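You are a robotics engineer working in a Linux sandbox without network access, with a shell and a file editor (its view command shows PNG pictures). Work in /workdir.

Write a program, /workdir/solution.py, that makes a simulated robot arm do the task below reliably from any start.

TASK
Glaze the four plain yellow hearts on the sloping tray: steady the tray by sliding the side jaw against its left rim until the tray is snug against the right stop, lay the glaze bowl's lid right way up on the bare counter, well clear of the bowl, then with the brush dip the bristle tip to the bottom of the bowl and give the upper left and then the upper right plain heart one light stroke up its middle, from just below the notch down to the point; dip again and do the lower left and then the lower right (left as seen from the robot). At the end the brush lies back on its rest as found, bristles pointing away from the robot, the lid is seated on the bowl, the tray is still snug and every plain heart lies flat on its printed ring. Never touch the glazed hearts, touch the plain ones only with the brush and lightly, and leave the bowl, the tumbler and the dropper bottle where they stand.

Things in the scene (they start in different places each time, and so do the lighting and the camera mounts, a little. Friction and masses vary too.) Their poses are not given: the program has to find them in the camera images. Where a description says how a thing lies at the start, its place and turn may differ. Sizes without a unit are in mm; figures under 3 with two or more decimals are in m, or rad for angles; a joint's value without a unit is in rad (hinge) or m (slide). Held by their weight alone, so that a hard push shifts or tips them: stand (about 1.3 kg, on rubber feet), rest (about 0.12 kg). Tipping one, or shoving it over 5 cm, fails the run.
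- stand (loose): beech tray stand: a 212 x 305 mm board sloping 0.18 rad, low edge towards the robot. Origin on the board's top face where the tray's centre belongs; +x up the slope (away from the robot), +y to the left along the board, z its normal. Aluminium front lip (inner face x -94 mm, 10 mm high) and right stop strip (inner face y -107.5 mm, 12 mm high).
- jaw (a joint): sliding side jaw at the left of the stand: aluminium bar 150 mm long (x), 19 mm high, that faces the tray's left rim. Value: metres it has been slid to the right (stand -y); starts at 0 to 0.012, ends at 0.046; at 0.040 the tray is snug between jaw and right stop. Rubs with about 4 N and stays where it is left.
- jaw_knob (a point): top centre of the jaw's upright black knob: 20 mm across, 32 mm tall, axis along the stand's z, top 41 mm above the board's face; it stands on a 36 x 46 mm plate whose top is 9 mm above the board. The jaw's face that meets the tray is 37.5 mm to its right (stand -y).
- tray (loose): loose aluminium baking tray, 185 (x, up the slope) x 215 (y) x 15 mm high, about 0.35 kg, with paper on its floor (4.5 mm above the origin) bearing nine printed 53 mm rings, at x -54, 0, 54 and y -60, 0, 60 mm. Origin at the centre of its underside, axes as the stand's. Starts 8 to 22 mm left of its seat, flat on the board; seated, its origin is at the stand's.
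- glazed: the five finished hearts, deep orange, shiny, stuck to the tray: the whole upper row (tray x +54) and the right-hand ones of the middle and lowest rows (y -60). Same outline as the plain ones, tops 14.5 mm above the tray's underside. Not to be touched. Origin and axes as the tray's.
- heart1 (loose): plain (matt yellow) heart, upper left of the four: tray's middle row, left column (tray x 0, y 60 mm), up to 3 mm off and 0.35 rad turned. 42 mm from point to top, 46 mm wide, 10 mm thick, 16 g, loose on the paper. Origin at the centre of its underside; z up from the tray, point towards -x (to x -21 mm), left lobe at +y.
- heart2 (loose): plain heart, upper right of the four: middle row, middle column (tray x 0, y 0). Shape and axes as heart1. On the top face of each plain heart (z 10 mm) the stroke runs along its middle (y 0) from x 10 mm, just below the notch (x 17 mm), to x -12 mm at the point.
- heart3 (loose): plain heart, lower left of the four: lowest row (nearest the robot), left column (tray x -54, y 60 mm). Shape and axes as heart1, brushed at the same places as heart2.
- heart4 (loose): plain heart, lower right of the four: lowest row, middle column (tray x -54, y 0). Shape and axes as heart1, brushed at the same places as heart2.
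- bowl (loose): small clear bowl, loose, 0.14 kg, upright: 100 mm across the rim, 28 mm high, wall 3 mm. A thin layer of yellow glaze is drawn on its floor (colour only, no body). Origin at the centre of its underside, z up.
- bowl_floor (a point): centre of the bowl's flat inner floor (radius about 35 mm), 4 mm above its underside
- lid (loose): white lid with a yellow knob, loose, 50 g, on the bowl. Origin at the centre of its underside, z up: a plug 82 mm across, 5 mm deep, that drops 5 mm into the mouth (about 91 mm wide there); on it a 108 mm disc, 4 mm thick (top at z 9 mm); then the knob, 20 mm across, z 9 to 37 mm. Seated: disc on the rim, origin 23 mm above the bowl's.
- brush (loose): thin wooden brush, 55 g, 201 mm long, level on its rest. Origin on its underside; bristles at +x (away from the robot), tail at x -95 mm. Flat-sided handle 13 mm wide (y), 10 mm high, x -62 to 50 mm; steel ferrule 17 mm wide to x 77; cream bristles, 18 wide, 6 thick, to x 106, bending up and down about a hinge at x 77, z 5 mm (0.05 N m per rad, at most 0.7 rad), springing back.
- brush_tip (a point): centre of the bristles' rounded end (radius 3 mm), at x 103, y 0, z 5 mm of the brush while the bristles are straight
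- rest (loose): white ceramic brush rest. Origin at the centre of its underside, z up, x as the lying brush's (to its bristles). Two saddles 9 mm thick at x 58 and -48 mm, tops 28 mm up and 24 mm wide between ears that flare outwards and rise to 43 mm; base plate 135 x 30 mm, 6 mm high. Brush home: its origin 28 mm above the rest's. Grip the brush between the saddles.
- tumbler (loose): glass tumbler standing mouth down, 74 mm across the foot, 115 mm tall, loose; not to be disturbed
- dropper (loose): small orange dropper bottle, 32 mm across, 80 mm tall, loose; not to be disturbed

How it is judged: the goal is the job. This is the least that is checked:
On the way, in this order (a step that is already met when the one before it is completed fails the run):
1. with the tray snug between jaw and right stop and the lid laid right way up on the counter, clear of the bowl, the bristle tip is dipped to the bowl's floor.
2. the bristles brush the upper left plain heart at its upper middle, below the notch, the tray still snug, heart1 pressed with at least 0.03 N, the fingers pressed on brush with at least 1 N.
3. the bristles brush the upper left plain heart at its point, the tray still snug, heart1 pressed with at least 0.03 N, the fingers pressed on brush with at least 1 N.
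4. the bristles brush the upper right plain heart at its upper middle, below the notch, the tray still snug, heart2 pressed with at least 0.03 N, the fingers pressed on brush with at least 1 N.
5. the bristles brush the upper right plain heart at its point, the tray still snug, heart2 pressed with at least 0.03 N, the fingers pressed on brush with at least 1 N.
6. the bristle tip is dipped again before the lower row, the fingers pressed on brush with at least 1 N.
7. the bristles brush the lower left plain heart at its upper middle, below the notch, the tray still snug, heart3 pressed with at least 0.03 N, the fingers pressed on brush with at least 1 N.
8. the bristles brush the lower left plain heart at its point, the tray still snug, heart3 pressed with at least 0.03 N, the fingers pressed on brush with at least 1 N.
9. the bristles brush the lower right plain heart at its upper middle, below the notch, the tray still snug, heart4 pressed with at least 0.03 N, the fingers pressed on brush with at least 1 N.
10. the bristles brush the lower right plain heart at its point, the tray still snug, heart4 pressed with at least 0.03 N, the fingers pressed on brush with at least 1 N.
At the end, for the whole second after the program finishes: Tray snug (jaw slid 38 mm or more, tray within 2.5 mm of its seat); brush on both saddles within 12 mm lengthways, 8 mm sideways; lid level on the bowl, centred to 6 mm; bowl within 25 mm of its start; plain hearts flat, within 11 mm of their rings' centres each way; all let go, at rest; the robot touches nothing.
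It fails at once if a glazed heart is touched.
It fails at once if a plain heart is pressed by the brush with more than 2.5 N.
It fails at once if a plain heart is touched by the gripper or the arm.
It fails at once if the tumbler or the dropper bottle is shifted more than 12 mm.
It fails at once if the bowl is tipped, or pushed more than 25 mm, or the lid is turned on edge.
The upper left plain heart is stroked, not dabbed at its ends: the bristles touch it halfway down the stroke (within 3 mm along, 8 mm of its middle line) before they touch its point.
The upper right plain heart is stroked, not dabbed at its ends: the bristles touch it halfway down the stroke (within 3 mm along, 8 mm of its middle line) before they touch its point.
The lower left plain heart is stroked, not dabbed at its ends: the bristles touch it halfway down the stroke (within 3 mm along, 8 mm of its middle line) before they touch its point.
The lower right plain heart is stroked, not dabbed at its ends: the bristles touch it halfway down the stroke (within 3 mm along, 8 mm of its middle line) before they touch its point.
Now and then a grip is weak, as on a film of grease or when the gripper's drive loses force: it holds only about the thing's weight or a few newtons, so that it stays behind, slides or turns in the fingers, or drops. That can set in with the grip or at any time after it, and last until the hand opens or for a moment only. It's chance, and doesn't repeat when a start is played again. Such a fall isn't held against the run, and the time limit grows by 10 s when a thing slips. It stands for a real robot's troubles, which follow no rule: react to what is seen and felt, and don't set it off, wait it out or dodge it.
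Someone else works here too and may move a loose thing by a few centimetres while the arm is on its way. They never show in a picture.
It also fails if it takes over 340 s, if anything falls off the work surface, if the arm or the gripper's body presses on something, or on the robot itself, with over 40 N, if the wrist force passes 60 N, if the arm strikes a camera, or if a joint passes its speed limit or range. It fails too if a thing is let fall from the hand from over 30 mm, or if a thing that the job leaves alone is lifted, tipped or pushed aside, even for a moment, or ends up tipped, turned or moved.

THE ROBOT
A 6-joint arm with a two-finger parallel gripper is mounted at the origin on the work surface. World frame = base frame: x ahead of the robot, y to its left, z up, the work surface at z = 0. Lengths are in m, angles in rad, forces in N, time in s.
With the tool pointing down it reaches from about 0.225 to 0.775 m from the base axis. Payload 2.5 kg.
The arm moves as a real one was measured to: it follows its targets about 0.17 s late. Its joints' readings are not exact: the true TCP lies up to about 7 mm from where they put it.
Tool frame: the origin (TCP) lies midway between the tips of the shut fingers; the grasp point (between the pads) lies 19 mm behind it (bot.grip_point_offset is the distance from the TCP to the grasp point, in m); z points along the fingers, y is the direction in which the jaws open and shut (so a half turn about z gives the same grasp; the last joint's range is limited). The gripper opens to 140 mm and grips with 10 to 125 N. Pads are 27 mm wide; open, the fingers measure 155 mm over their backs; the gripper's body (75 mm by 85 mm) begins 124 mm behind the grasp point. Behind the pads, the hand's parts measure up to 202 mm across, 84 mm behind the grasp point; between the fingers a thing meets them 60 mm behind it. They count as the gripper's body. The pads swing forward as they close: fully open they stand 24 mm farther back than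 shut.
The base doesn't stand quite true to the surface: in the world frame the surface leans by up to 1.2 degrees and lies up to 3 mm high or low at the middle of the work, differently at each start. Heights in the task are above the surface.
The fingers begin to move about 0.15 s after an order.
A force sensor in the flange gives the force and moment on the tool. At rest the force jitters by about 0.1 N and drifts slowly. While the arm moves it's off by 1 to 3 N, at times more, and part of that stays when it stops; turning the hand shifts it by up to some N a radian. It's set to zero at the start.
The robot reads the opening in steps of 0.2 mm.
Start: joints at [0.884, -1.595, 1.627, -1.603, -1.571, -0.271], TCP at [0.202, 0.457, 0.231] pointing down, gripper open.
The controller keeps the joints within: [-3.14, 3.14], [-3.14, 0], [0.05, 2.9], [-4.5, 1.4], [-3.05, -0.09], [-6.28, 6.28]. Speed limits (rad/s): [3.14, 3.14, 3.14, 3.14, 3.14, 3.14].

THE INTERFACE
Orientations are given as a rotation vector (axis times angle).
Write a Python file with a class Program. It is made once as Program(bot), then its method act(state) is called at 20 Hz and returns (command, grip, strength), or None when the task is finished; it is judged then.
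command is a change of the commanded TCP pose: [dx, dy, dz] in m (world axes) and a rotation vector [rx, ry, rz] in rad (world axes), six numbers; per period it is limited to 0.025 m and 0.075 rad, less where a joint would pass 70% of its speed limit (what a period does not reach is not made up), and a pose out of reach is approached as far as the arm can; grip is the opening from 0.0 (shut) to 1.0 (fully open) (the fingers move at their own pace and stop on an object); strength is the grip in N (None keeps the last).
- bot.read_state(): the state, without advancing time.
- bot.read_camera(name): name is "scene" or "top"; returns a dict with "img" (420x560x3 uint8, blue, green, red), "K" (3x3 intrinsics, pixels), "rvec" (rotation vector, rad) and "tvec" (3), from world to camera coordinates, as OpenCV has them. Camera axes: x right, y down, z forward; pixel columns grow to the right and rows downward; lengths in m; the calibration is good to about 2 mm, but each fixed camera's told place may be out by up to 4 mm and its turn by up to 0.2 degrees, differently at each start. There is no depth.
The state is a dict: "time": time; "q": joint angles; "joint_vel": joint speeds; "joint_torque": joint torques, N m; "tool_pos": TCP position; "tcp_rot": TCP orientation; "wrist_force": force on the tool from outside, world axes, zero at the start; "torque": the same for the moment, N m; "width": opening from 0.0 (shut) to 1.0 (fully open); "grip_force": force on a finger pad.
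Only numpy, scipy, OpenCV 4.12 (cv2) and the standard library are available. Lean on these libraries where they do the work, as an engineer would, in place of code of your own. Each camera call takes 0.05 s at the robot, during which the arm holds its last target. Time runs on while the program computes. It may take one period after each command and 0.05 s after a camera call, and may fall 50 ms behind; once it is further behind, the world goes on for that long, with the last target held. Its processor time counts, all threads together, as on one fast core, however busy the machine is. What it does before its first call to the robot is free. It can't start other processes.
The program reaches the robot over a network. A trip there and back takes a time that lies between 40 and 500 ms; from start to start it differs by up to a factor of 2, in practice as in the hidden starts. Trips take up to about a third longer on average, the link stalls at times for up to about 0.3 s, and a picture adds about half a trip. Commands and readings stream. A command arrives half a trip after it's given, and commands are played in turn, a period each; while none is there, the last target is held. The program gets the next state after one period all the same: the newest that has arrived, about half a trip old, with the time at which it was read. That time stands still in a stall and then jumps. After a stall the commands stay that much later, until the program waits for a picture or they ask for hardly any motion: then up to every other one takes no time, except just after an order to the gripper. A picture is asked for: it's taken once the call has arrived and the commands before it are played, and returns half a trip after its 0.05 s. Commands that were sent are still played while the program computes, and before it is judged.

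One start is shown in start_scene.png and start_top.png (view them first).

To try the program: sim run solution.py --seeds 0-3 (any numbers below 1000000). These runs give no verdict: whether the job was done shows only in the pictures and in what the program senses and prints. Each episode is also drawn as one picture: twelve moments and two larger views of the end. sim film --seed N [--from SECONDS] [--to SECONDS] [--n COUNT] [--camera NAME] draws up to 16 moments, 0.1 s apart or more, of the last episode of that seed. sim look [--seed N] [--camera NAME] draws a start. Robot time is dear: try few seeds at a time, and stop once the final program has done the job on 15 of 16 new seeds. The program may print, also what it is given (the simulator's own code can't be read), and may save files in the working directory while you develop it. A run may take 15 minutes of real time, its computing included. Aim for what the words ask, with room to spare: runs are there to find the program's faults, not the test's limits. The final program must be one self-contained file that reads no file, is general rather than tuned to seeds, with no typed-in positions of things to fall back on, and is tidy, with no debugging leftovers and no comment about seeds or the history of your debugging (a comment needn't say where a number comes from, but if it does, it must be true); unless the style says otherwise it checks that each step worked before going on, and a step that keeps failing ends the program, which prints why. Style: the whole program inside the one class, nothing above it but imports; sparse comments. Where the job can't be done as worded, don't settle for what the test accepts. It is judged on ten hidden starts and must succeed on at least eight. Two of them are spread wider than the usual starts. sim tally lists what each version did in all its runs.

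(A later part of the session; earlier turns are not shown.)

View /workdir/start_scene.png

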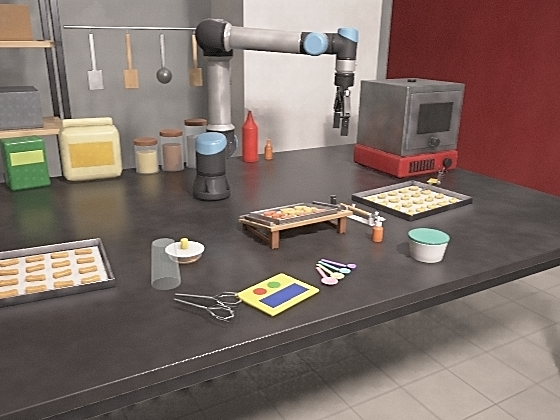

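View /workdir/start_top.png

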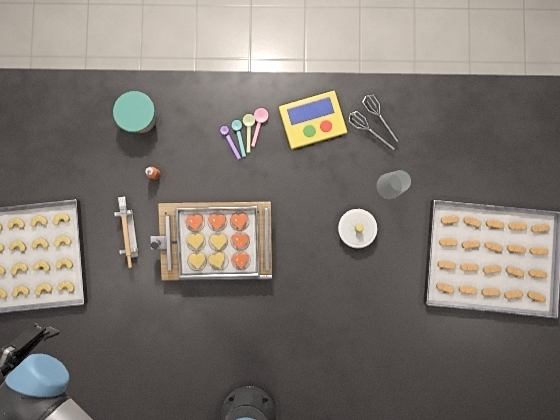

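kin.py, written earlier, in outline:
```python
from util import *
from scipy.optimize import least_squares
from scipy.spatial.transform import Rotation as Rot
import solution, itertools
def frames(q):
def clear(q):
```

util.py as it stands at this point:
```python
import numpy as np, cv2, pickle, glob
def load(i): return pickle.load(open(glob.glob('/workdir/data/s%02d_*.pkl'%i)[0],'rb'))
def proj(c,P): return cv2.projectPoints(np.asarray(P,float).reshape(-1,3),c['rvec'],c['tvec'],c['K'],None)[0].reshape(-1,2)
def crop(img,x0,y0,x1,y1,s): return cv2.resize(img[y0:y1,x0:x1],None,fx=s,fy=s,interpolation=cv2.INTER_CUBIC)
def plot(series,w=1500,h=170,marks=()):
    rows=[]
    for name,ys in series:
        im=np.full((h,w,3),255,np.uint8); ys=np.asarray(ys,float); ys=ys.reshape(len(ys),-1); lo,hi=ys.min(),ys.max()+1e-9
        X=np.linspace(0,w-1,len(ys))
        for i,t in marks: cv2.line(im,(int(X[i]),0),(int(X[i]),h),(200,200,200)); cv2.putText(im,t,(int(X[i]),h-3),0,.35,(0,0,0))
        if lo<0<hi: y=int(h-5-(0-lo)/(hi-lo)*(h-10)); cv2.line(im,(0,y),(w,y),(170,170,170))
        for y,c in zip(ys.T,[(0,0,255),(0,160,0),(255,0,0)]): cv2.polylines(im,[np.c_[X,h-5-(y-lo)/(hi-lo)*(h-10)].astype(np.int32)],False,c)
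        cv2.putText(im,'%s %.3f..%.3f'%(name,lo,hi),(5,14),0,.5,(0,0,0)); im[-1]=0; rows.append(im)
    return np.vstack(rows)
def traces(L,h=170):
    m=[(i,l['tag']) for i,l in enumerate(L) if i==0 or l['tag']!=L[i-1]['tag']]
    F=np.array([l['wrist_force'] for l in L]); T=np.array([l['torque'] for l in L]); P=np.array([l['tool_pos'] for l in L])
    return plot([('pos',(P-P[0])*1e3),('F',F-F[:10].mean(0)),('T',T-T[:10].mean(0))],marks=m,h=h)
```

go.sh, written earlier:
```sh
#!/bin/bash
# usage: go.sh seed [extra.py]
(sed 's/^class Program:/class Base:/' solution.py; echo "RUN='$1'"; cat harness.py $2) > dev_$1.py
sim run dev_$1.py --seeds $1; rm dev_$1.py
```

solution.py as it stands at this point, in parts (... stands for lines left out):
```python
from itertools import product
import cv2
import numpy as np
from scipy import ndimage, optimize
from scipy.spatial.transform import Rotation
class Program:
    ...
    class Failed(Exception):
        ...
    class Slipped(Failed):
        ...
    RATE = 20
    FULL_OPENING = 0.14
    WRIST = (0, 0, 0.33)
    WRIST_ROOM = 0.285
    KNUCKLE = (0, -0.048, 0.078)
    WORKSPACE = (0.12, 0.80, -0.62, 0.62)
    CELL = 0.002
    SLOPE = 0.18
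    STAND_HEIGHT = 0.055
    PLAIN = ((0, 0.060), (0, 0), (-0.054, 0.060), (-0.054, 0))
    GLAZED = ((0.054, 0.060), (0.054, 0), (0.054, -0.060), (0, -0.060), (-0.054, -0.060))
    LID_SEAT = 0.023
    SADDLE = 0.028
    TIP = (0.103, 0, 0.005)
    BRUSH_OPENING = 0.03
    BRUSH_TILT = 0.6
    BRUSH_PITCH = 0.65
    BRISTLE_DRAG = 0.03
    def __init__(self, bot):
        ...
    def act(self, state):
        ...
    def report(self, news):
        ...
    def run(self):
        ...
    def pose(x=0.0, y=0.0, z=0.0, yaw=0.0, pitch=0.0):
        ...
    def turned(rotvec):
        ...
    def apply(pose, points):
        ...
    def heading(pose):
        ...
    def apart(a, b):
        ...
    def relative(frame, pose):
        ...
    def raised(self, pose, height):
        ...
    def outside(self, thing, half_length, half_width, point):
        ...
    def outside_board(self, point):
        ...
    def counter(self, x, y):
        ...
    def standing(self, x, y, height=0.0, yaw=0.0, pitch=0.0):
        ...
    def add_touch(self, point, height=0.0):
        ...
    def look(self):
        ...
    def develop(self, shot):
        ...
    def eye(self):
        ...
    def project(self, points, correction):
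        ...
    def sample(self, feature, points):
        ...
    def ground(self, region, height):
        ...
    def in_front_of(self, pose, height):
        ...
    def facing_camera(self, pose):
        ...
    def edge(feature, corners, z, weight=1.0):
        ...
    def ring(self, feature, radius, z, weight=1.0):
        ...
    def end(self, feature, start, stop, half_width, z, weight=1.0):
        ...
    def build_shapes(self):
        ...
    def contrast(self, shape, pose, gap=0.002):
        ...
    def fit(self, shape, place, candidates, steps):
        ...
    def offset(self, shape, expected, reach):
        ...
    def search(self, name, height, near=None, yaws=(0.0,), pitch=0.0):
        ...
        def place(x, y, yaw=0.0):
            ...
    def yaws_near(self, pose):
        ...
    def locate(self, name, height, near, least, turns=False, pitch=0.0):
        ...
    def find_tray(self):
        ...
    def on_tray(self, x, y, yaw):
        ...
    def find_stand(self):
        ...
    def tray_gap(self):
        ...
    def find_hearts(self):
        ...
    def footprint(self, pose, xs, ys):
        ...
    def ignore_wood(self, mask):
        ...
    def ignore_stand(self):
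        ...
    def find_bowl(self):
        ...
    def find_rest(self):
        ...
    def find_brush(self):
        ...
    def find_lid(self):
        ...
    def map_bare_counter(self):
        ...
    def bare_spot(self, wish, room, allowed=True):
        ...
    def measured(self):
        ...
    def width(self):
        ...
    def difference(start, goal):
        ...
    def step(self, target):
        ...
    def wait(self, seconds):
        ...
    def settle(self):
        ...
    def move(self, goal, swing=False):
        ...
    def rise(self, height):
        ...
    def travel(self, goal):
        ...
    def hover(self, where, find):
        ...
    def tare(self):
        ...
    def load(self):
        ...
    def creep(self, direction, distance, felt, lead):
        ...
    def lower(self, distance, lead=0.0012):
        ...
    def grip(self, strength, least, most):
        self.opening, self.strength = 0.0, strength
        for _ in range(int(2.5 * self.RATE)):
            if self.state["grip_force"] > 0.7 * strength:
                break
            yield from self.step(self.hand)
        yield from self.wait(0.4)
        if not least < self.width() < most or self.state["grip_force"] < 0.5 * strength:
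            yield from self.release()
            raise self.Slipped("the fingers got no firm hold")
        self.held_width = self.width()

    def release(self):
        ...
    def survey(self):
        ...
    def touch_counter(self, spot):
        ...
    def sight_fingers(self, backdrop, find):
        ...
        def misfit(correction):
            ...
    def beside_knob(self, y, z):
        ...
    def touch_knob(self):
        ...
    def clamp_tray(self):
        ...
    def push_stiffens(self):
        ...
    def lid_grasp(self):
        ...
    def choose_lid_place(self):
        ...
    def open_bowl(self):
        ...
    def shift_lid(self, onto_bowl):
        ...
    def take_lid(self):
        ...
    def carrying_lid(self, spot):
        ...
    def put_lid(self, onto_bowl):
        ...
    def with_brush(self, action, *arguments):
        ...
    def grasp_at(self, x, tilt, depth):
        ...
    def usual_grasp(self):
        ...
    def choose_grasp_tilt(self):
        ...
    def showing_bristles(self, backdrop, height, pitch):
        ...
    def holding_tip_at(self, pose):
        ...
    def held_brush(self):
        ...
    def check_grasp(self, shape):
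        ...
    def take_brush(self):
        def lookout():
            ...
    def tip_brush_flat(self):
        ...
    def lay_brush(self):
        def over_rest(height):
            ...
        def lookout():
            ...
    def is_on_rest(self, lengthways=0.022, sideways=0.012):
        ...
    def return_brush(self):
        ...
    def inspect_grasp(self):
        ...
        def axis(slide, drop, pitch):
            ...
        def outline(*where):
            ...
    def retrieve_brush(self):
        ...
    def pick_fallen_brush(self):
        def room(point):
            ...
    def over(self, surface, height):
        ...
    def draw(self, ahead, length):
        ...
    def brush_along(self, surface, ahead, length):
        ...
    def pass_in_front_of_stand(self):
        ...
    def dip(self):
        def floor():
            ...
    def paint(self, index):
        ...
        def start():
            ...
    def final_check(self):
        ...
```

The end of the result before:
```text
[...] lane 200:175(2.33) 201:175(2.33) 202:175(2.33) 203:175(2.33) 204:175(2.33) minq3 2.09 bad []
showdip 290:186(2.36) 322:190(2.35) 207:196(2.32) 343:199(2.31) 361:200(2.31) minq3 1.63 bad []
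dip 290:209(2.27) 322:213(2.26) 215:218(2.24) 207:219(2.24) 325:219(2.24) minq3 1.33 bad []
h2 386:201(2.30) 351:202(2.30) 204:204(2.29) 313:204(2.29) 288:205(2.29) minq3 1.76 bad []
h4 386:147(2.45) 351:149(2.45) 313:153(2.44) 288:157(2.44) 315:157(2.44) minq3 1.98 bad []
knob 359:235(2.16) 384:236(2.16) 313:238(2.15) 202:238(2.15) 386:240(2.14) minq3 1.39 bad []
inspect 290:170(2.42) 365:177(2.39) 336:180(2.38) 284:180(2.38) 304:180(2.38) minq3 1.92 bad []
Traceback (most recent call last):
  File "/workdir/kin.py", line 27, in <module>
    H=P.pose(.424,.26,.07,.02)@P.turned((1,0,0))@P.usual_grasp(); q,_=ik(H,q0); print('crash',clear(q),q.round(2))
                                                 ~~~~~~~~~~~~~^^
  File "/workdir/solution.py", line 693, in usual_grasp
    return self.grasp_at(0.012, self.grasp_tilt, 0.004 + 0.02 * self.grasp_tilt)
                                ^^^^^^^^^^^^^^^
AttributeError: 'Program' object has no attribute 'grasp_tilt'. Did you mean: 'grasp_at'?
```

```bash
cd /workdir && python3 -c "
from kin import *
P=solution.Program.__new__(solution.Program); P.grasp_tilt=.6; q0=np.array([0,-1.8,2.4,-2.6,-1.7,0])
q,_=ik(P.pose(.424,.26,.07,.02)@P.turned((1,0,0))@P.usual_grasp(),q0); print('crash',clear(q),q.round(2))"
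for s in 103 251 392 290; do ./go.sh $s > out_$s.txt & done; wait; for s in 103 251 392 290; do cat out_$s.txt; done
```

```text
crash 0.022846917531489687 [-0.45 -1.29  2.84 -3.52 -0.51  0.1 ]
seed 103: ran (220.85 s, 1.35 s of it while the program computed)
  peaks (forces smoothed over 0.04 s; joint_speed as a share of its limit): {'wrist_N': 26.12, 'joint_speed': 0.38}
  printed:
     15.8 touch_counter lowered 20.0 True
     19.3 corr [ 2.9 -6.3 -0.5  0.3] level [ 1.2 -0.1  1.3]
     35.0 touch_knob lowered 16.7 True
     51.1 gap 0.3 stand moved [ 0.1 -0. ]
     70.2 touch_counter lowered 24.7 True
     74.8 corr [ 2.8 -7.9 11.4 -0.1] level [-3.3  6.9  6.8]
     93.0 put_lid lowered 22.3 True
    100.8 hearts [ -0.4   0.2  -1.6   2.7  -1.   -9.6  -3.1   2.8 -12.7  -3.    2.  -10.4]
    105.8 check brush front [ 0.5 -0.8] q0.47
    111.5 check bristles [1.  0.9] q0.30
    118.9 dip air [ 7.2 -2.4] drag [89.2 74.8] pad mN [34.4 34.8 35.1 35.1]
     119 s: dipped, drag 0.075 N m
    122.8 check bristles [-0.3 -0.2] q0.21
    131.6 paint air [11.4 -2.5] drag [69.3 45.3] pad mN [21.7 22.3 22.7 24.7]
     132 s: heart 1 stroked, drag 0.045 N m
    133.2 check bristles [ 0.  -0.2] q0.19
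    141.9 paint air [-0.2  2. ] drag [76.2 38.8] pad mN [25.3 25.9 26.4 27.8]
     142 s: heart 2 stroked, drag 0.039 N m
    145.4 check bristles [1.  0.7] q0.30
    153.0 dip air [ 3.7 -7.7] drag [86.  74.8] pad mN [34.6 35.1 35.2 35.5]
     153 s: dipped, drag 0.075 N m
    157.0 check bristles [-0.5  0.4] q0.19
    165.7 paint air [ 4.9 -1.5] drag [74. 37.] pad mN [21.6 22.  22.5 23.4]
     166 s: heart 3 stroked, drag 0.037 N m
    167.3 check bristles [0.  0.6] q0.19
    176.1 paint air [8.6 6.3] drag [66.4 45.9] pad mN [21.2 22.  22.6 24.2]
     176 s: heart 4 stroked, drag 0.046 N m
    181.6 check brush front [ 0.2 -0.9] q0.48
    191.2 lay_brush lowered 14.7 True
    215.7 put_lid lowered 19.3 True
    217.9 lid off 1.0 brush [-0.2 -1.4]
    217.9 hearts [ -0.5   0.2  -1.2   2.9  -0.8 -10.   -2.9   3.1 -13.1  -2.9   2.2 -10.7]
     218 s: done; mm off place: tray 0.6, hearts 3.1, lid 1.0, brush 0.4
    217.9 gap 0.6 {'tray': 0.29, 'board': 0.61, 'brush': 0.29, 'lid': 0.48, 'fingers': 0.79, 'bowl': 0.11, 'heart': 0.24, 'brush front': 0.47, 'bristles': 0.19, 'rest': 0.76}
seed 103 drawn, picture: /workdir/pics/film_52_103.png
1 run
seed 251: ran (188.2 s, 1.25 s of it while the program computed)
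  peaks (forces smoothed over 0.04 s; joint_speed as a share of its limit): {'wrist_N': 21.63, 'joint_speed': 0.35}
  printed:
     13.8 touch_counter lowered 21.3 True
     17.4 corr [ 3.7 -0.8  0.4  0.5] level [ 0.2 -0.1  0.2]
     27.6 touch_knob lowered 11.6 True
     41.8 gap 0.7 stand moved [-0.1  0.1]
     54.8 touch_counter lowered 19.1 True
     58.7 corr [ 2.4 -2.5  9.9 -1.2] level [-2.5 12.2 -3.7]
     73.2 put_lid lowered 21.5 True
     80.2 hearts [-0.6  1.5 -5.7 -2.6 -1.7 -8.  -2.4  0.5  3.9  1.4  1.8 18.6]
     84.6 check brush front [-0.4 -2.6] q0.54
     90.4 check bristles [-1.   0.3] q0.32
     97.2 dip air [1.8 3.8] drag [94.3 72.8] pad mN [55.7 56.7 56.4 58.4]
      97 s: dipped, drag 0.073 N m
    101.0 check bristles [-1.3 -0.5] q0.24
    108.9 paint air [ 2.3 -3.6] drag [101.6  72. ] pad mN [-32.  -33.9 -32.4 -28.3]
     109 s: heart 1 stroked, drag 0.072 N m
    110.5 check bristles [-0.5 -1.1] q0.22
    118.6 paint air [ 7.8 -1.1] drag [90.6 62.1] pad mN [-32.  -33.4 -31.7 -28.6]
     119 s: heart 2 stroked, drag 0.062 N m
    121.8 check bristles [-0.7  0.4] q0.33
    128.4 dip air [21.9  3.5] drag [101.1  81.7] pad mN [56.  56.3 57.4 58.4]
     129 s: dipped, drag 0.082 N m
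    132.2 check bristles [-1.5 -0.5] q0.22
    140.3 paint air [20.7  2.1] drag [87.1 64.6] pad mN [-31.9 -33.3 -28.8 -25.3]
     141 s: heart 3 stroked, drag 0.065 N m
    141.9 check bristles [-1.2 -0.4] q0.22
    149.9 paint air [5.1 0. ] drag [87.2 64. ] pad mN [-32.4 -33.3 -22.4 -22.3]
     150 s: heart 4 stroked, drag 0.064 N m
    154.8 check brush front [-0.4 -2.5] q0.53
    162.6 lay_brush lowered 14.8 True
    183.8 put_lid lowered 20.2 True
    185.7 lid off 0.7 brush [-0.6 -1. ]
    185.7 hearts [-0.4  1.3 -6.6 -2.4 -1.8 -9.8 -2.4  0.5  3.8  1.4  1.9 18.8]
     186 s: done; mm off place: tray 0.5, hearts 2.4, lid 0.7, brush 1.0
    185.7 gap 0.5 {'tray': 0.33, 'board': 0.6, 'brush': 0.31, 'lid': 0.41, 'fingers': 0.56, 'bowl': 0.12, 'heart': 0.31, 'brush front': 0.53, 'bristles': 0.22, 'rest': 0.73}
seed 251 drawn, picture: /workdir/pics/film_54_251.png
1 run
seed 392: ran (191.96 s, 1.22 s of it while the program computed)
  peaks (forces smoothed over 0.04 s; joint_speed as a share of its limit): {'wrist_N': 19.33, 'joint_speed': 0.43}
  printed:
     11.3 touch_counter lowered 15.1 True
     14.9 corr [6.3 0.8 0.6 0.3] level [ 5.1 -1.7  5.8]
     28.0 touch_knob lowered 16.7 True
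     42.5 gap 0.1 stand moved [-0.   0.1]
     57.7 touch_counter lowered 25.0 True
     61.6 corr [ 6.1 -0.1  5.3 -2.9] level [ 1.3  1.8 13.1]
     76.4 put_lid lowered 21.6 True
     83.8 hearts [ 2.1  2.8  2.  -1.4 -1.2  0.  -0.3  1.8  1.1  2.1 -1.3  1.8]
     88.1 check brush front [-1. -3.] q0.50
     94.3 check bristles [-1.2  0.9] q0.31
    100.9 dip air [0.6 8.2] drag [86.2 53.1] pad mN [40.8 40.5 40.9 42. ]
     101 s: dipped, drag 0.053 N m
    104.4 check bristles [-1.3 -0.7] q0.22
    112.6 paint air [ 2.6 -1.9] drag [85. 59.] pad mN [-13.1 -13.2 -12.5 -14.9]
     113 s: heart 1 stroked, drag 0.059 N m
    114.2 check bristles [-0.8 -0.1] q0.20
    122.2 paint air [ 1.4 -4.7] drag [87.4 51.5] pad mN [-12.8 -12.7 -12.1 -13. ]
     123 s: heart 2 stroked, drag 0.051 N m
    125.2 check bristles [-1.4  0.5] q0.31
    131.8 dip air [ 3.8 -6. ] drag [76.7 58.9] pad mN [40.6 40.6 40.4 41.3]
     132 s: dipped, drag 0.059 N m
    135.4 check bristles [-1.6 -0. ] q0.20
    143.5 paint air [0.7 4.1] drag [74.1 47.8] pad mN [-13.2 -13.2 -12.1 -13.9]
     144 s: heart 3 stroked, drag 0.048 N m
    145.0 check bristles [-1.6 -0.1] q0.20
    153.1 paint air [  2.2 -13. ] drag [88.2 55.2] pad mN [-12.6 -12.6 -11.1 -12.3]
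     153 s: heart 4 stroked, drag 0.055 N m
    158.4 check brush front [-0.8 -3.5] q0.49
    166.3 lay_brush lowered 14.7 True
    187.4 put_lid lowered 20.0 True
    189.4 lid off 0.6 brush [-0.1  0. ]
    189.4 hearts [ 2.7  2.9  1.2 -1.2 -1.1  1.9 -0.2  1.8  0.1  2.  -1.  -1.5]
     189 s: done; mm off place: tray 0.4, hearts 2.9, lid 0.6, brush 0.3
    189.4 gap 0.4 {'tray': 0.3, 'board': 0.61, 'brush': 0.3, 'lid': 0.39, 'fingers': 0.76, 'bowl': 0.14, 'heart': 0.3, 'brush front': 0.49, 'bristles': 0.2, 'rest': 0.52}
seed 392 drawn, picture: /workdir/pics/film_51_392.png
1 run
seed 290: ran (193.73 s, 1.17 s of it while the program computed)
  peaks (forces smoothed over 0.04 s; joint_speed as a share of its limit): {'wrist_N': 25.13, 'joint_speed': 0.51}
  printed:
     12.0 touch_counter lowered 16.4 True
     15.1 corr [ 8.7  3.8  0.9 -0.2] level [ 4.8 -0.1  2.8]
     30.3 touch_knob lowered 18.1 True
     44.9 gap 0.5 stand moved [-0. -0.]
     59.3 touch_counter lowered 21.6 True
     64.1 corr [ 8.6  2.7  3.1 -7.4] level [ 7.8 -7.4  4.6]
     79.3 put_lid lowered 21.0 True
     86.6 hearts [ 1.   2.2 17.3  0.4  1.3 -6.8  2.5  1.2 11.9  0.7  1.4 -6.6]
     90.9 check brush front [ 1.2 -1.7] q0.55
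     95.1 check bristles [3.3 1. ] q0.33
    101.8 dip air [ 5.2 19.5] drag [114.3 114.4] pad mN [66.  66.1 66.4 69.1]
     102 s: dipped, drag 0.114 N m
    105.4 check bristles [ 1.2 -0.7] q0.21
    113.5 paint air [-6.1  0.4] drag [130.1 109.1] pad mN [-45.9 -49.  -36.  -36.3]
     114 s: heart 1 stroked, drag 0.109 N m
    115.0 check bristles [1.6 0.3] q0.18
    123.1 paint air [-3.9 -6.8] drag [133.7  88.4] pad mN [-47.8 -50.7 -48.  -40.8]
     123 s: heart 2 stroked, drag 0.088 N m
    126.2 check bristles [3.  0.9] q0.33
    132.9 dip air [ 6.9 14.7] drag [121.5 121.5] pad mN [68.1 68.1 68.6 71. ]
     133 s: dipped, drag 0.121 N m
    136.4 check bristles [ 0.6 -0.5] q0.22
    144.5 paint air [ -0.3 -14.6] drag [134.7 101.9] pad mN [-45.7 -49.  -39.6 -37. ]
     145 s: heart 3 stroked, drag 0.102 N m
    146.0 check bristles [ 1.3 -0.3] q0.21
    154.0 paint air [-2.9  8.5] drag [124.3 105.4] pad mN [-42.8 -44.1 -42.2 -40.1]
     154 s: heart 4 stroked, drag 0.105 N m
    158.8 check brush front [ 0.9 -1.8] q0.55
    166.8 lay_brush lowered 14.8 True
    189.2 put_lid lowered 20.7 True
    191.2 lid off 2.0 brush [-0.5 -1.9]
    191.2 hearts [ 1.1  2.  18.6  0.3  1.1 -6.2  2.8  1.6  9.8  0.9  1.5 -6.5]
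     191 s: done; mm off place: tray 0.3, hearts 2.8, lid 2.0, brush 0.6
    191.2 gap 0.3 {'tray': 0.34, 'board': 0.53, 'brush': 0.28, 'lid': 0.53, 'fingers': 0.56, 'bowl': 0.13, 'heart': 0.31, 'brush front': 0.55, 'bristles': 0.18, 'rest': 0.55}
seed 290 drawn, picture: /workdir/pics/film_53_290.png
1 run
```

```bash
cd /workdir && python3 - <<'E'
s=open('solution.py').read()
a='''        if not least < self.width() < most or self.state["grip_force"] < 0.5 * strength:
            yield from self.release()
            raise self.Slipped("the fingers got no firm hold")
        self.held_width = self.width()
'''
b='''        width, force = self.width(), self.state["grip_force"]
        if not least < width < most or force < 0.5 * strength:
            yield from self.release()
            raise self.Slipped(f"the fingers got no firm hold ({force:.0f} N at {1000 * width:.0f} mm)")
        self.held_width = width
'''
assert a in s; open('solution.py','w').write(s.replace(a,b))
E
sim film --seed 103 --from 102 --to 106 --n 4 --camera scene
```

View /workdir/pics/film_52_103.png

```text
picture: /workdir/pics/part_10_103.png
```

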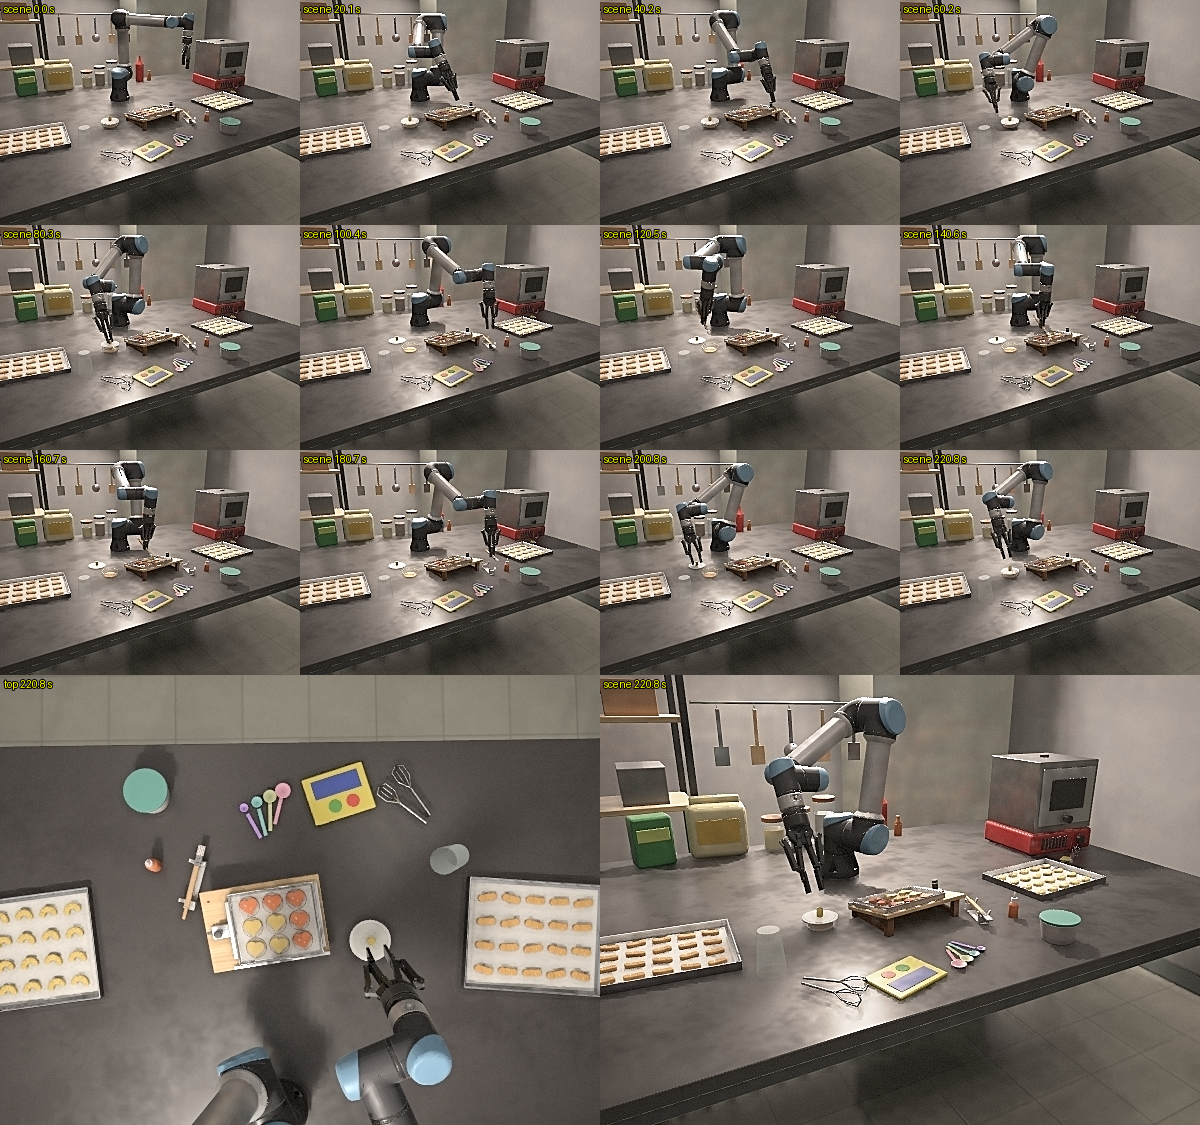

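```bash
cd /workdir && python3 -c "
from util import *
for s in (103,251,392,290):
    L,_=pickle.load(open('data/run_%d.pkl'%s,'rb')); d={}
    for l in L: d[l['tag']]=max(d.get(l['tag'],0),round(float(np.linalg.norm(l['wrist_force'])),1))
    print(s,d)"
for s in 1000 1001 1002 1003; do sim run solution.py --seeds $s > fin_$s.txt & done; wait; cat fin_100[0-3].txt
```

```text
103 {'': 26.6, 'touch_counter': 22.5, 'lower': 7.2, 'sight_fingers': 21.4, 'touch_knob': 15.0, 'clamp_tray': 12.0, 'take_lid': 4.8, 'put_lid': 19.6, 'take_brush': 3.9, 'pass_in_front_of_stand': 4.3, 'dip': 3.7, 'draw': 3.3, 'paint': 4.1, 'lay_brush': 10.2}
251 {'': 18.6, 'touch_counter': 24.4, 'lower': 8.8, 'sight_fingers': 14.7, 'touch_knob': 10.8, 'clamp_tray': 11.1, 'take_lid': 6.2, 'put_lid': 11.7, 'take_brush': 6.0, 'pass_in_front_of_stand': 6.2, 'dip': 5.0, 'draw': 4.0, 'paint': 5.1, 'lay_brush': 9.6}
392 {'': 18.2, 'touch_counter': 20.6, 'lower': 7.1, 'sight_fingers': 14.9, 'touch_knob': 11.9, 'clamp_tray': 10.3, 'take_lid': 4.0, 'put_lid': 11.1, 'take_brush': 5.8, 'pass_in_front_of_stand': 3.5, 'dip': 4.4, 'draw': 3.1, 'paint': 3.7, 'lay_brush': 8.4}
290 {'': 23.3, 'touch_counter': 27.2, 'lower': 8.3, 'sight_fingers': 9.5, 'touch_knob': 9.5, 'clamp_tray': 15.2, 'take_lid': 7.0, 'put_lid': 17.0, 'take_brush': 7.5, 'pass_in_front_of_stand': 6.5, 'dip': 6.5, 'draw': 5.8, 'paint': 6.9, 'lay_brush': 8.3}
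seed 1000: ran (211.49 s, 1.01 s of it while the program computed)
  peaks (forces smoothed over 0.04 s; joint_speed as a share of its limit): {'wrist_N': 27.21, 'joint_speed': 0.53}
  printed:
     112 s: dipped, drag 0.096 N m
     124 s: heart 1 stroked, drag 0.065 N m
     134 s: heart 2 stroked, drag 0.068 N m
     145 s: dipped, drag 0.088 N m
     158 s: heart 3 stroked, drag 0.067 N m
     168 s: heart 4 stroked, drag 0.067 N m
     209 s: done; mm off place: tray 0.0, hearts 2.7, lid 0.7, brush 0.9
seed 1000 drawn, picture: /workdir/pics/film_57_1000.png
1 run
seed 1001: ran (226.08 s, 1.85 s of it while the program computed)
  peaks (forces smoothed over 0.04 s; joint_speed as a share of its limit): {'wrist_N': 22.39, 'joint_speed': 0.47}
  printed:
      87 s: trouble with the brush, the grip went weak
     128 s: dipped, drag 0.082 N m
     139 s: heart 1 stroked, drag 0.051 N m
     149 s: heart 2 stroked, drag 0.049 N m
     158 s: dipped, drag 0.079 N m
     170 s: heart 3 stroked, drag 0.048 N m
     180 s: heart 4 stroked, drag 0.058 N m
     204 s: trouble with the lid, the fingers got no firm hold (9 N at 19 mm)
     224 s: done; mm off place: tray 0.5, hearts 2.5, lid 0.9, brush 0.5
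seed 1001 drawn, picture: /workdir/pics/film_55_1001.png
1 run
seed 1002: ran (199.29 s, 1.15 s of it while the program computed)
  peaks (forces smoothed over 0.04 s; joint_speed as a share of its limit): {'wrist_N': 25.67, 'joint_speed': 0.46}
  printed:
     105 s: dipped, drag 0.078 N m
     117 s: heart 1 stroked, drag 0.055 N m
     127 s: heart 2 stroked, drag 0.056 N m
     136 s: dipped, drag 0.072 N m
     148 s: heart 3 stroked, drag 0.061 N m
     158 s: heart 4 stroked, drag 0.057 N m
     197 s: done; mm off place: tray 0.4, hearts 2.5, lid 0.5, brush 0.5
seed 1002 drawn, picture: /workdir/pics/film_58_1002.png
1 run
seed 1003: ran (187.84 s, 1.32 s of it while the program computed)
  peaks (forces smoothed over 0.04 s; joint_speed as a share of its limit): {'wrist_N': 26.44, 'joint_speed': 0.51}
  printed:
      98 s: dipped, drag 0.112 N m
     109 s: heart 1 stroked, drag 0.090 N m
     119 s: heart 2 stroked, drag 0.100 N m
     128 s: dipped, drag 0.100 N m
     139 s: heart 3 stroked, drag 0.086 N m
     149 s: heart 4 stroked, drag 0.091 N m
     186 s: done; mm off place: tray 0.4, hearts 2.5, lid 1.8, brush 1.2
seed 1003 drawn, picture: /workdir/pics/film_56_1003.png
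1 run
```

```bash
cd /workdir && for s in 1004 1005 1006 1007; do sim run solution.py --seeds $s > fin_$s.txt & done; wait; cat fin_100[4-7].txt
```

```text
seed 1004: ran (237.88 s, 0.96 s of it while the program computed)
  peaks (forces smoothed over 0.04 s; joint_speed as a share of its limit): {'wrist_N': 22.25, 'joint_speed': 0.43}
  printed:
      82 s: trouble with the lid, the fingers got no firm hold (5 N at 20 mm)
     133 s: dipped, drag 0.081 N m
     147 s: heart 1 stroked, drag 0.050 N m
     157 s: heart 2 stroked, drag 0.047 N m
     168 s: dipped, drag 0.070 N m
     181 s: heart 3 stroked, drag 0.032 N m
     192 s: heart 4 stroked, drag 0.040 N m
     235 s: done; mm off place: tray 0.5, hearts 3.0, lid 0.8, brush 1.3
seed 1004 drawn, picture: /workdir/pics/film_60_1004.png
1 run
seed 1005: ran (193.11 s, 0.99 s of it while the program computed)
  peaks (forces smoothed over 0.04 s; joint_speed as a share of its limit): {'wrist_N': 23.13, 'joint_speed': 0.45}
  printed:
     102 s: dipped, drag 0.093 N m
     114 s: heart 1 stroked, drag 0.072 N m
     123 s: heart 2 stroked, drag 0.072 N m
     133 s: dipped, drag 0.099 N m
     145 s: heart 3 stroked, drag 0.058 N m
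     155 s: heart 4 stroked, drag 0.059 N m
     191 s: done; mm off place: tray 0.3, hearts 3.0, lid 0.4, brush 1.0
seed 1005 drawn, picture: /workdir/pics/film_62_1005.png
1 run
seed 1006: ran (215.47 s, 1.01 s of it while the program computed)
  peaks (forces smoothed over 0.04 s; joint_speed as a share of its limit): {'wrist_N': 29.92, 'joint_speed': 0.42}
  printed:
     114 s: dipped, drag 0.093 N m
     126 s: heart 1 stroked, drag 0.070 N m
     136 s: heart 2 stroked, drag 0.090 N m
     147 s: dipped, drag 0.094 N m
     160 s: heart 3 stroked, drag 0.066 N m
     170 s: heart 4 stroked, drag 0.081 N m
     213 s: done; mm off place: tray 0.4, hearts 2.2, lid 1.2, brush 1.0
seed 1006 drawn, picture: /workdir/pics/film_61_1006.png
1 run
seed 1007: ran (207.57 s, 0.85 s of it while the program computed)
  peaks (forces smoothed over 0.04 s; joint_speed as a share of its limit): {'wrist_N': 24.31, 'joint_speed': 0.56}
  printed:
     110 s: dipped, drag 0.086 N m
     122 s: heart 1 stroked, drag 0.085 N m
     132 s: heart 2 stroked, drag 0.071 N m
     142 s: dipped, drag 0.090 N m
     155 s: heart 3 stroked, drag 0.065 N m
     165 s: heart 4 stroked, drag 0.065 N m
     205 s: done; mm off place: tray 0.2, hearts 3.1, lid 0.7, brush 1.4
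seed 1007 drawn, picture: /workdir/pics/film_59_1007.png
1 run
```

```bash
cd /workdir && for s in 1008 1009 1010 1011; do sim run solution.py --seeds $s > fin_$s.txt & done; wait; cat fin_100[89].txt fin_101[01].txt
```

```text
seed 1008: ran (203.8 s, 0.83 s of it while the program computed)
  peaks (forces smoothed over 0.04 s; joint_speed as a share of its limit): {'wrist_N': 21.74, 'joint_speed': 0.48}
  printed:
     108 s: dipped, drag 0.089 N m
     120 s: heart 1 stroked, drag 0.054 N m
     130 s: heart 2 stroked, drag 0.063 N m
     141 s: dipped, drag 0.079 N m
     153 s: heart 3 stroked, drag 0.059 N m
     163 s: heart 4 stroked, drag 0.071 N m
     201 s: done; mm off place: tray 0.7, hearts 2.1, lid 0.8, brush 1.1
seed 1008 drawn, picture: /workdir/pics/film_66_1008.png
1 run
seed 1009: ran (214.1 s, 1.03 s of it while the program computed)
  peaks (forces smoothed over 0.04 s; joint_speed as a share of its limit): {'wrist_N': 26.06, 'joint_speed': 0.53}
  printed:
     114 s: dipped, drag 0.076 N m
     127 s: heart 1 stroked, drag 0.051 N m
     137 s: heart 2 stroked, drag 0.055 N m
     147 s: dipped, drag 0.072 N m
     160 s: heart 3 stroked, drag 0.055 N m
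     170 s: heart 4 stroked, drag 0.045 N m
     211 s: done; mm off place: tray 0.7, hearts 2.6, lid 1.2, brush 1.0
seed 1009 drawn, picture: /workdir/pics/film_65_1009.png
1 run
seed 1010: ran (203.32 s, 1.06 s of it while the program computed)
  peaks (forces smoothed over 0.04 s; joint_speed as a share of its limit): {'wrist_N': 23.51, 'joint_speed': 0.43}
  printed:
     106 s: dipped, drag 0.086 N m
     119 s: heart 1 stroked, drag 0.055 N m
     129 s: heart 2 stroked, drag 0.055 N m
     140 s: dipped, drag 0.078 N m
     152 s: heart 3 stroked, drag 0.048 N m
     162 s: heart 4 stroked, drag 0.050 N m
     201 s: done; mm off place: tray 0.5, hearts 3.1, lid 1.1, brush 0.9
seed 1010 drawn, picture: /workdir/pics/film_63_1010.png
1 run
seed 1011: ran (191.71 s, 1.04 s of it while the program computed)
  peaks (forces smoothed over 0.04 s; joint_speed as a share of its limit): {'wrist_N': 25.92, 'joint_speed': 0.45}
  printed:
     101 s: dipped, drag 0.099 N m
     113 s: heart 1 stroked, drag 0.088 N m
     122 s: heart 2 stroked, drag 0.080 N m
     132 s: dipped, drag 0.106 N m
     144 s: heart 3 stroked, drag 0.084 N m
     154 s: heart 4 stroked, drag 0.088 N m
     189 s: done; mm off place: tray 0.6, hearts 3.0, lid 0.9, brush 0.8
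seed 1011 drawn, picture: /workdir/pics/film_64_1011.png
1 run
```

```bash
cd /workdir && for s in 1012 1013 1014 1015; do sim run solution.py --seeds $s > fin_$s.txt & done; wait; cat fin_101[2-5].txt; sim tally
```

```text
seed 1012: ran (197.92 s, 0.89 s of it while the program computed)
  peaks (forces smoothed over 0.04 s; joint_speed as a share of its limit): {'wrist_N': 24.26, 'joint_speed': 0.39}
  printed:
     102 s: dipped, drag 0.075 N m
     114 s: heart 1 stroked, drag 0.056 N m
     124 s: heart 2 stroked, drag 0.058 N m
     134 s: dipped, drag 0.073 N m
     147 s: heart 3 stroked, drag 0.053 N m
     157 s: heart 4 stroked, drag 0.059 N m
     195 s: done; mm off place: tray 0.6, hearts 2.2, lid 1.6, brush 0.8
seed 1012 drawn, picture: /workdir/pics/film_68_1012.png
1 run
seed 1013: ran (198.42 s, 0.88 s of it while the program computed)
  peaks (forces smoothed over 0.04 s; joint_speed as a share of its limit): {'wrist_N': 21.61, 'joint_speed': 0.45}
  printed:
     100 s: dipped, drag 0.092 N m
     112 s: heart 1 stroked, drag 0.050 N m
     121 s: heart 2 stroked, drag 0.076 N m
     131 s: dipped, drag 0.096 N m
     143 s: heart 3 stroked, drag 0.056 N m
     153 s: heart 4 stroked, drag 0.056 N m
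     176 s: trouble with the lid, the fingers got no firm hold (1 N at 20 mm)
     196 s: done; mm off place: tray 0.2, hearts 1.7, lid 0.6, brush 0.4
seed 1013 drawn, picture: /workdir/pics/film_70_1013.png
1 run
seed 1014: ran (209.38 s, 0.88 s of it while the program computed)
  peaks (forces smoothed over 0.04 s; joint_speed as a share of its limit): {'wrist_N': 21.64, 'joint_speed': 0.51}
  printed:
     112 s: dipped, drag 0.091 N m
     124 s: heart 1 stroked, drag 0.053 N m
     134 s: heart 2 stroked, drag 0.048 N m
     144 s: dipped, drag 0.084 N m
     157 s: heart 3 stroked, drag 0.049 N m
     167 s: heart 4 stroked, drag 0.054 N m
     207 s: done; mm off place: tray 0.6, hearts 2.7, lid 0.5, brush 1.0
seed 1014 drawn, picture: /workdir/pics/film_69_1014.png
1 run
seed 1015: ran (224.3 s, 1.1 s of it while the program computed)
  peaks (forces smoothed over 0.04 s; joint_speed as a share of its limit): {'wrist_N': 33.27, 'joint_speed': 0.45}
  printed:
     121 s: dipped, drag 0.111 N m
     133 s: heart 1 stroked, drag 0.093 N m
     144 s: heart 2 stroked, drag 0.091 N m
     154 s: dipped, drag 0.103 N m
     167 s: heart 3 stroked, drag 0.080 N m
     177 s: heart 4 stroked, drag 0.083 N m
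     221 s: done; mm off place: tray 0.4, hearts 2.8, lid 0.6, brush 1.2
seed 1015 drawn, picture: /workdir/pics/film_67_1015.png
1 run
versions 1-26: 40 runs
version 27, dev_2.py: 1 runs, on seeds 2; peak wrist force 24 N, highest fall 0 mm, largest shift of a thing to be left alone 0 mm
version 28, dev_9.py: 1 runs, on seeds 9; peak wrist force 23 N, highest fall 12 mm, largest shift of a thing to be left alone 0 mm
version 29, dev_2.py: 1 runs, on seeds 2; peak wrist force 29 N, highest fall 0 mm, largest shift of a thing to be left alone 0 mm
version 30, dev_2.py: 1 runs, on seeds 2; peak wrist force 32 N, highest fall 1 mm, largest shift of a thing to be left alone 0 mm
version 31, dev_14.py: 1 runs, on seeds 14; peak wrist force 26 N, highest fall 0 mm, largest shift of a thing to be left alone 0 mm
version 32, dev_2.py: 1 runs, on seeds 2; peak wrist force 24 N, highest fall 2 mm, largest shift of a thing to be left alone 0 mm
version 33, solution.py: 4 runs, on seeds 100-103; peak wrist force 46 N, highest fall 0 mm, largest shift of a thing to be left alone 0 mm
version 34, dev_251.py: 1 runs, on seeds 251; peak wrist force 22 N, highest fall 0 mm, largest shift of a thing to be left alone 0 mm
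version 35, dev_392.py: 1 runs, on seeds 392; peak wrist force 19 N, highest fall 0 mm, largest shift of a thing to be left alone 0 mm
version 36, dev_290.py: 1 runs, on seeds 290; peak wrist force 25 N, highest fall 0 mm, largest shift of a thing to be left alone 0 mm
version 37, dev_103.py: 1 runs, on seeds 103; peak wrist force 26 N, highest fall 0 mm, largest shift of a thing to be left alone 0 mm
version 38, solution.py as it stands: 16 runs, on seeds 1000-1015; peak wrist force 33 N, highest fall 0 mm, largest shift of a thing to be left alone 0 mm
```

```bash
cd /workdir && python3 -c "
from util import *
ims=[]
for s in range(1000,1016):
    im=cv2.imread(glob.glob('pics/film_*_%d.png'%s)[0])[675:,:600][110:380,90:490].copy(); cv2.putText(im,str(s),(4,16),0,.6,(0,255,255),2); ims.append(im)
cv2.imwrite('m.png',np.vstack([np.hstack(ims[i:i+4]) for i in range(0,16,4)]))"
awk 'length>120' solution.py | wc -l; grep -n '#' solution.py; grep -n -i 'seed\|open(\|debug' solution.py; grep -c '' solution.py
python3 - <<'E'
import re
s=open('/workdir/solution.py').read()
print([n for n in re.findall(r'def (\w+)',s)+re.findall(r'^    ([A-Z_]+) =',s,re.M) if len(re.findall(r'\b'+n+r'\b',s))<2])
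E
```

View /workdir/m.png

```text
0
88:    # Geometry. Poses are 4x4 with x ahead and z up (for the hand: back along the fingers).
143:    # Vision
372:    # Motion
500:    # Calibration
544:    # The tray
571:            # Pushing slightly downwards keeps the stand's feet loaded.
590:    # The lid
667:    # The brush
759:            # A brush that has turned too far in the fingers is laid down by its lower end.
855:    # Glazing
922:            # The stroke follows the heart's own middle line while the brush stays square to the tray.
944
['__init__', 'act']
```

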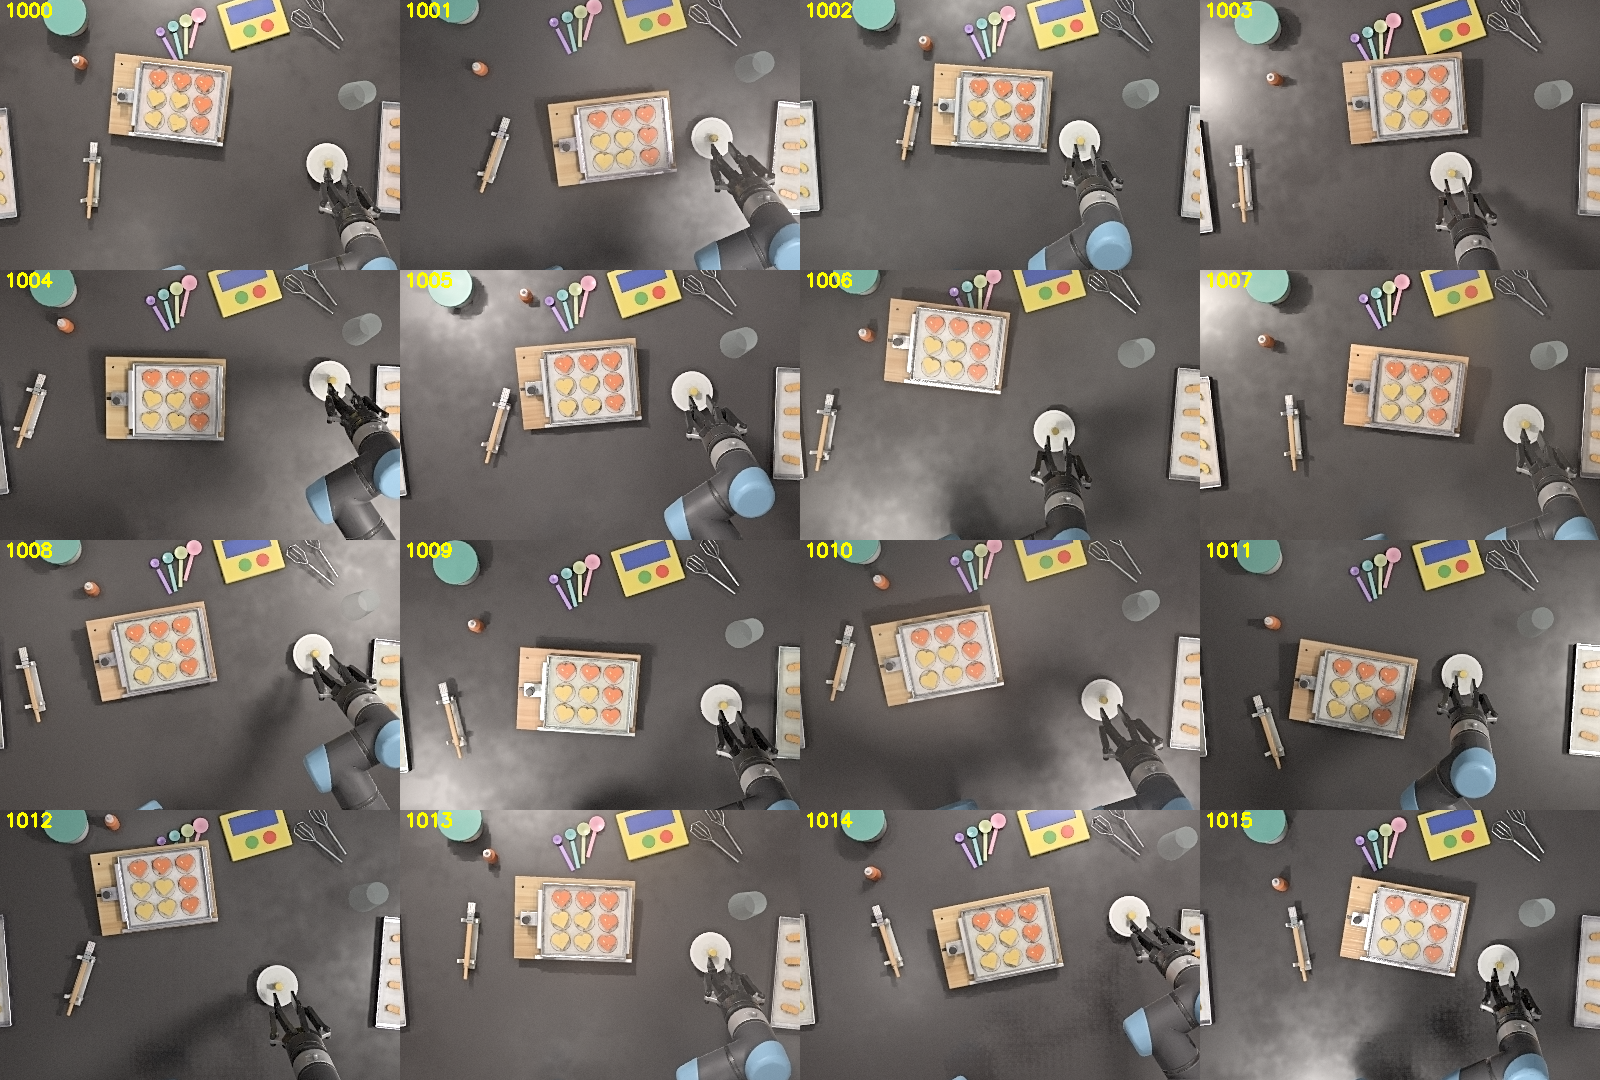

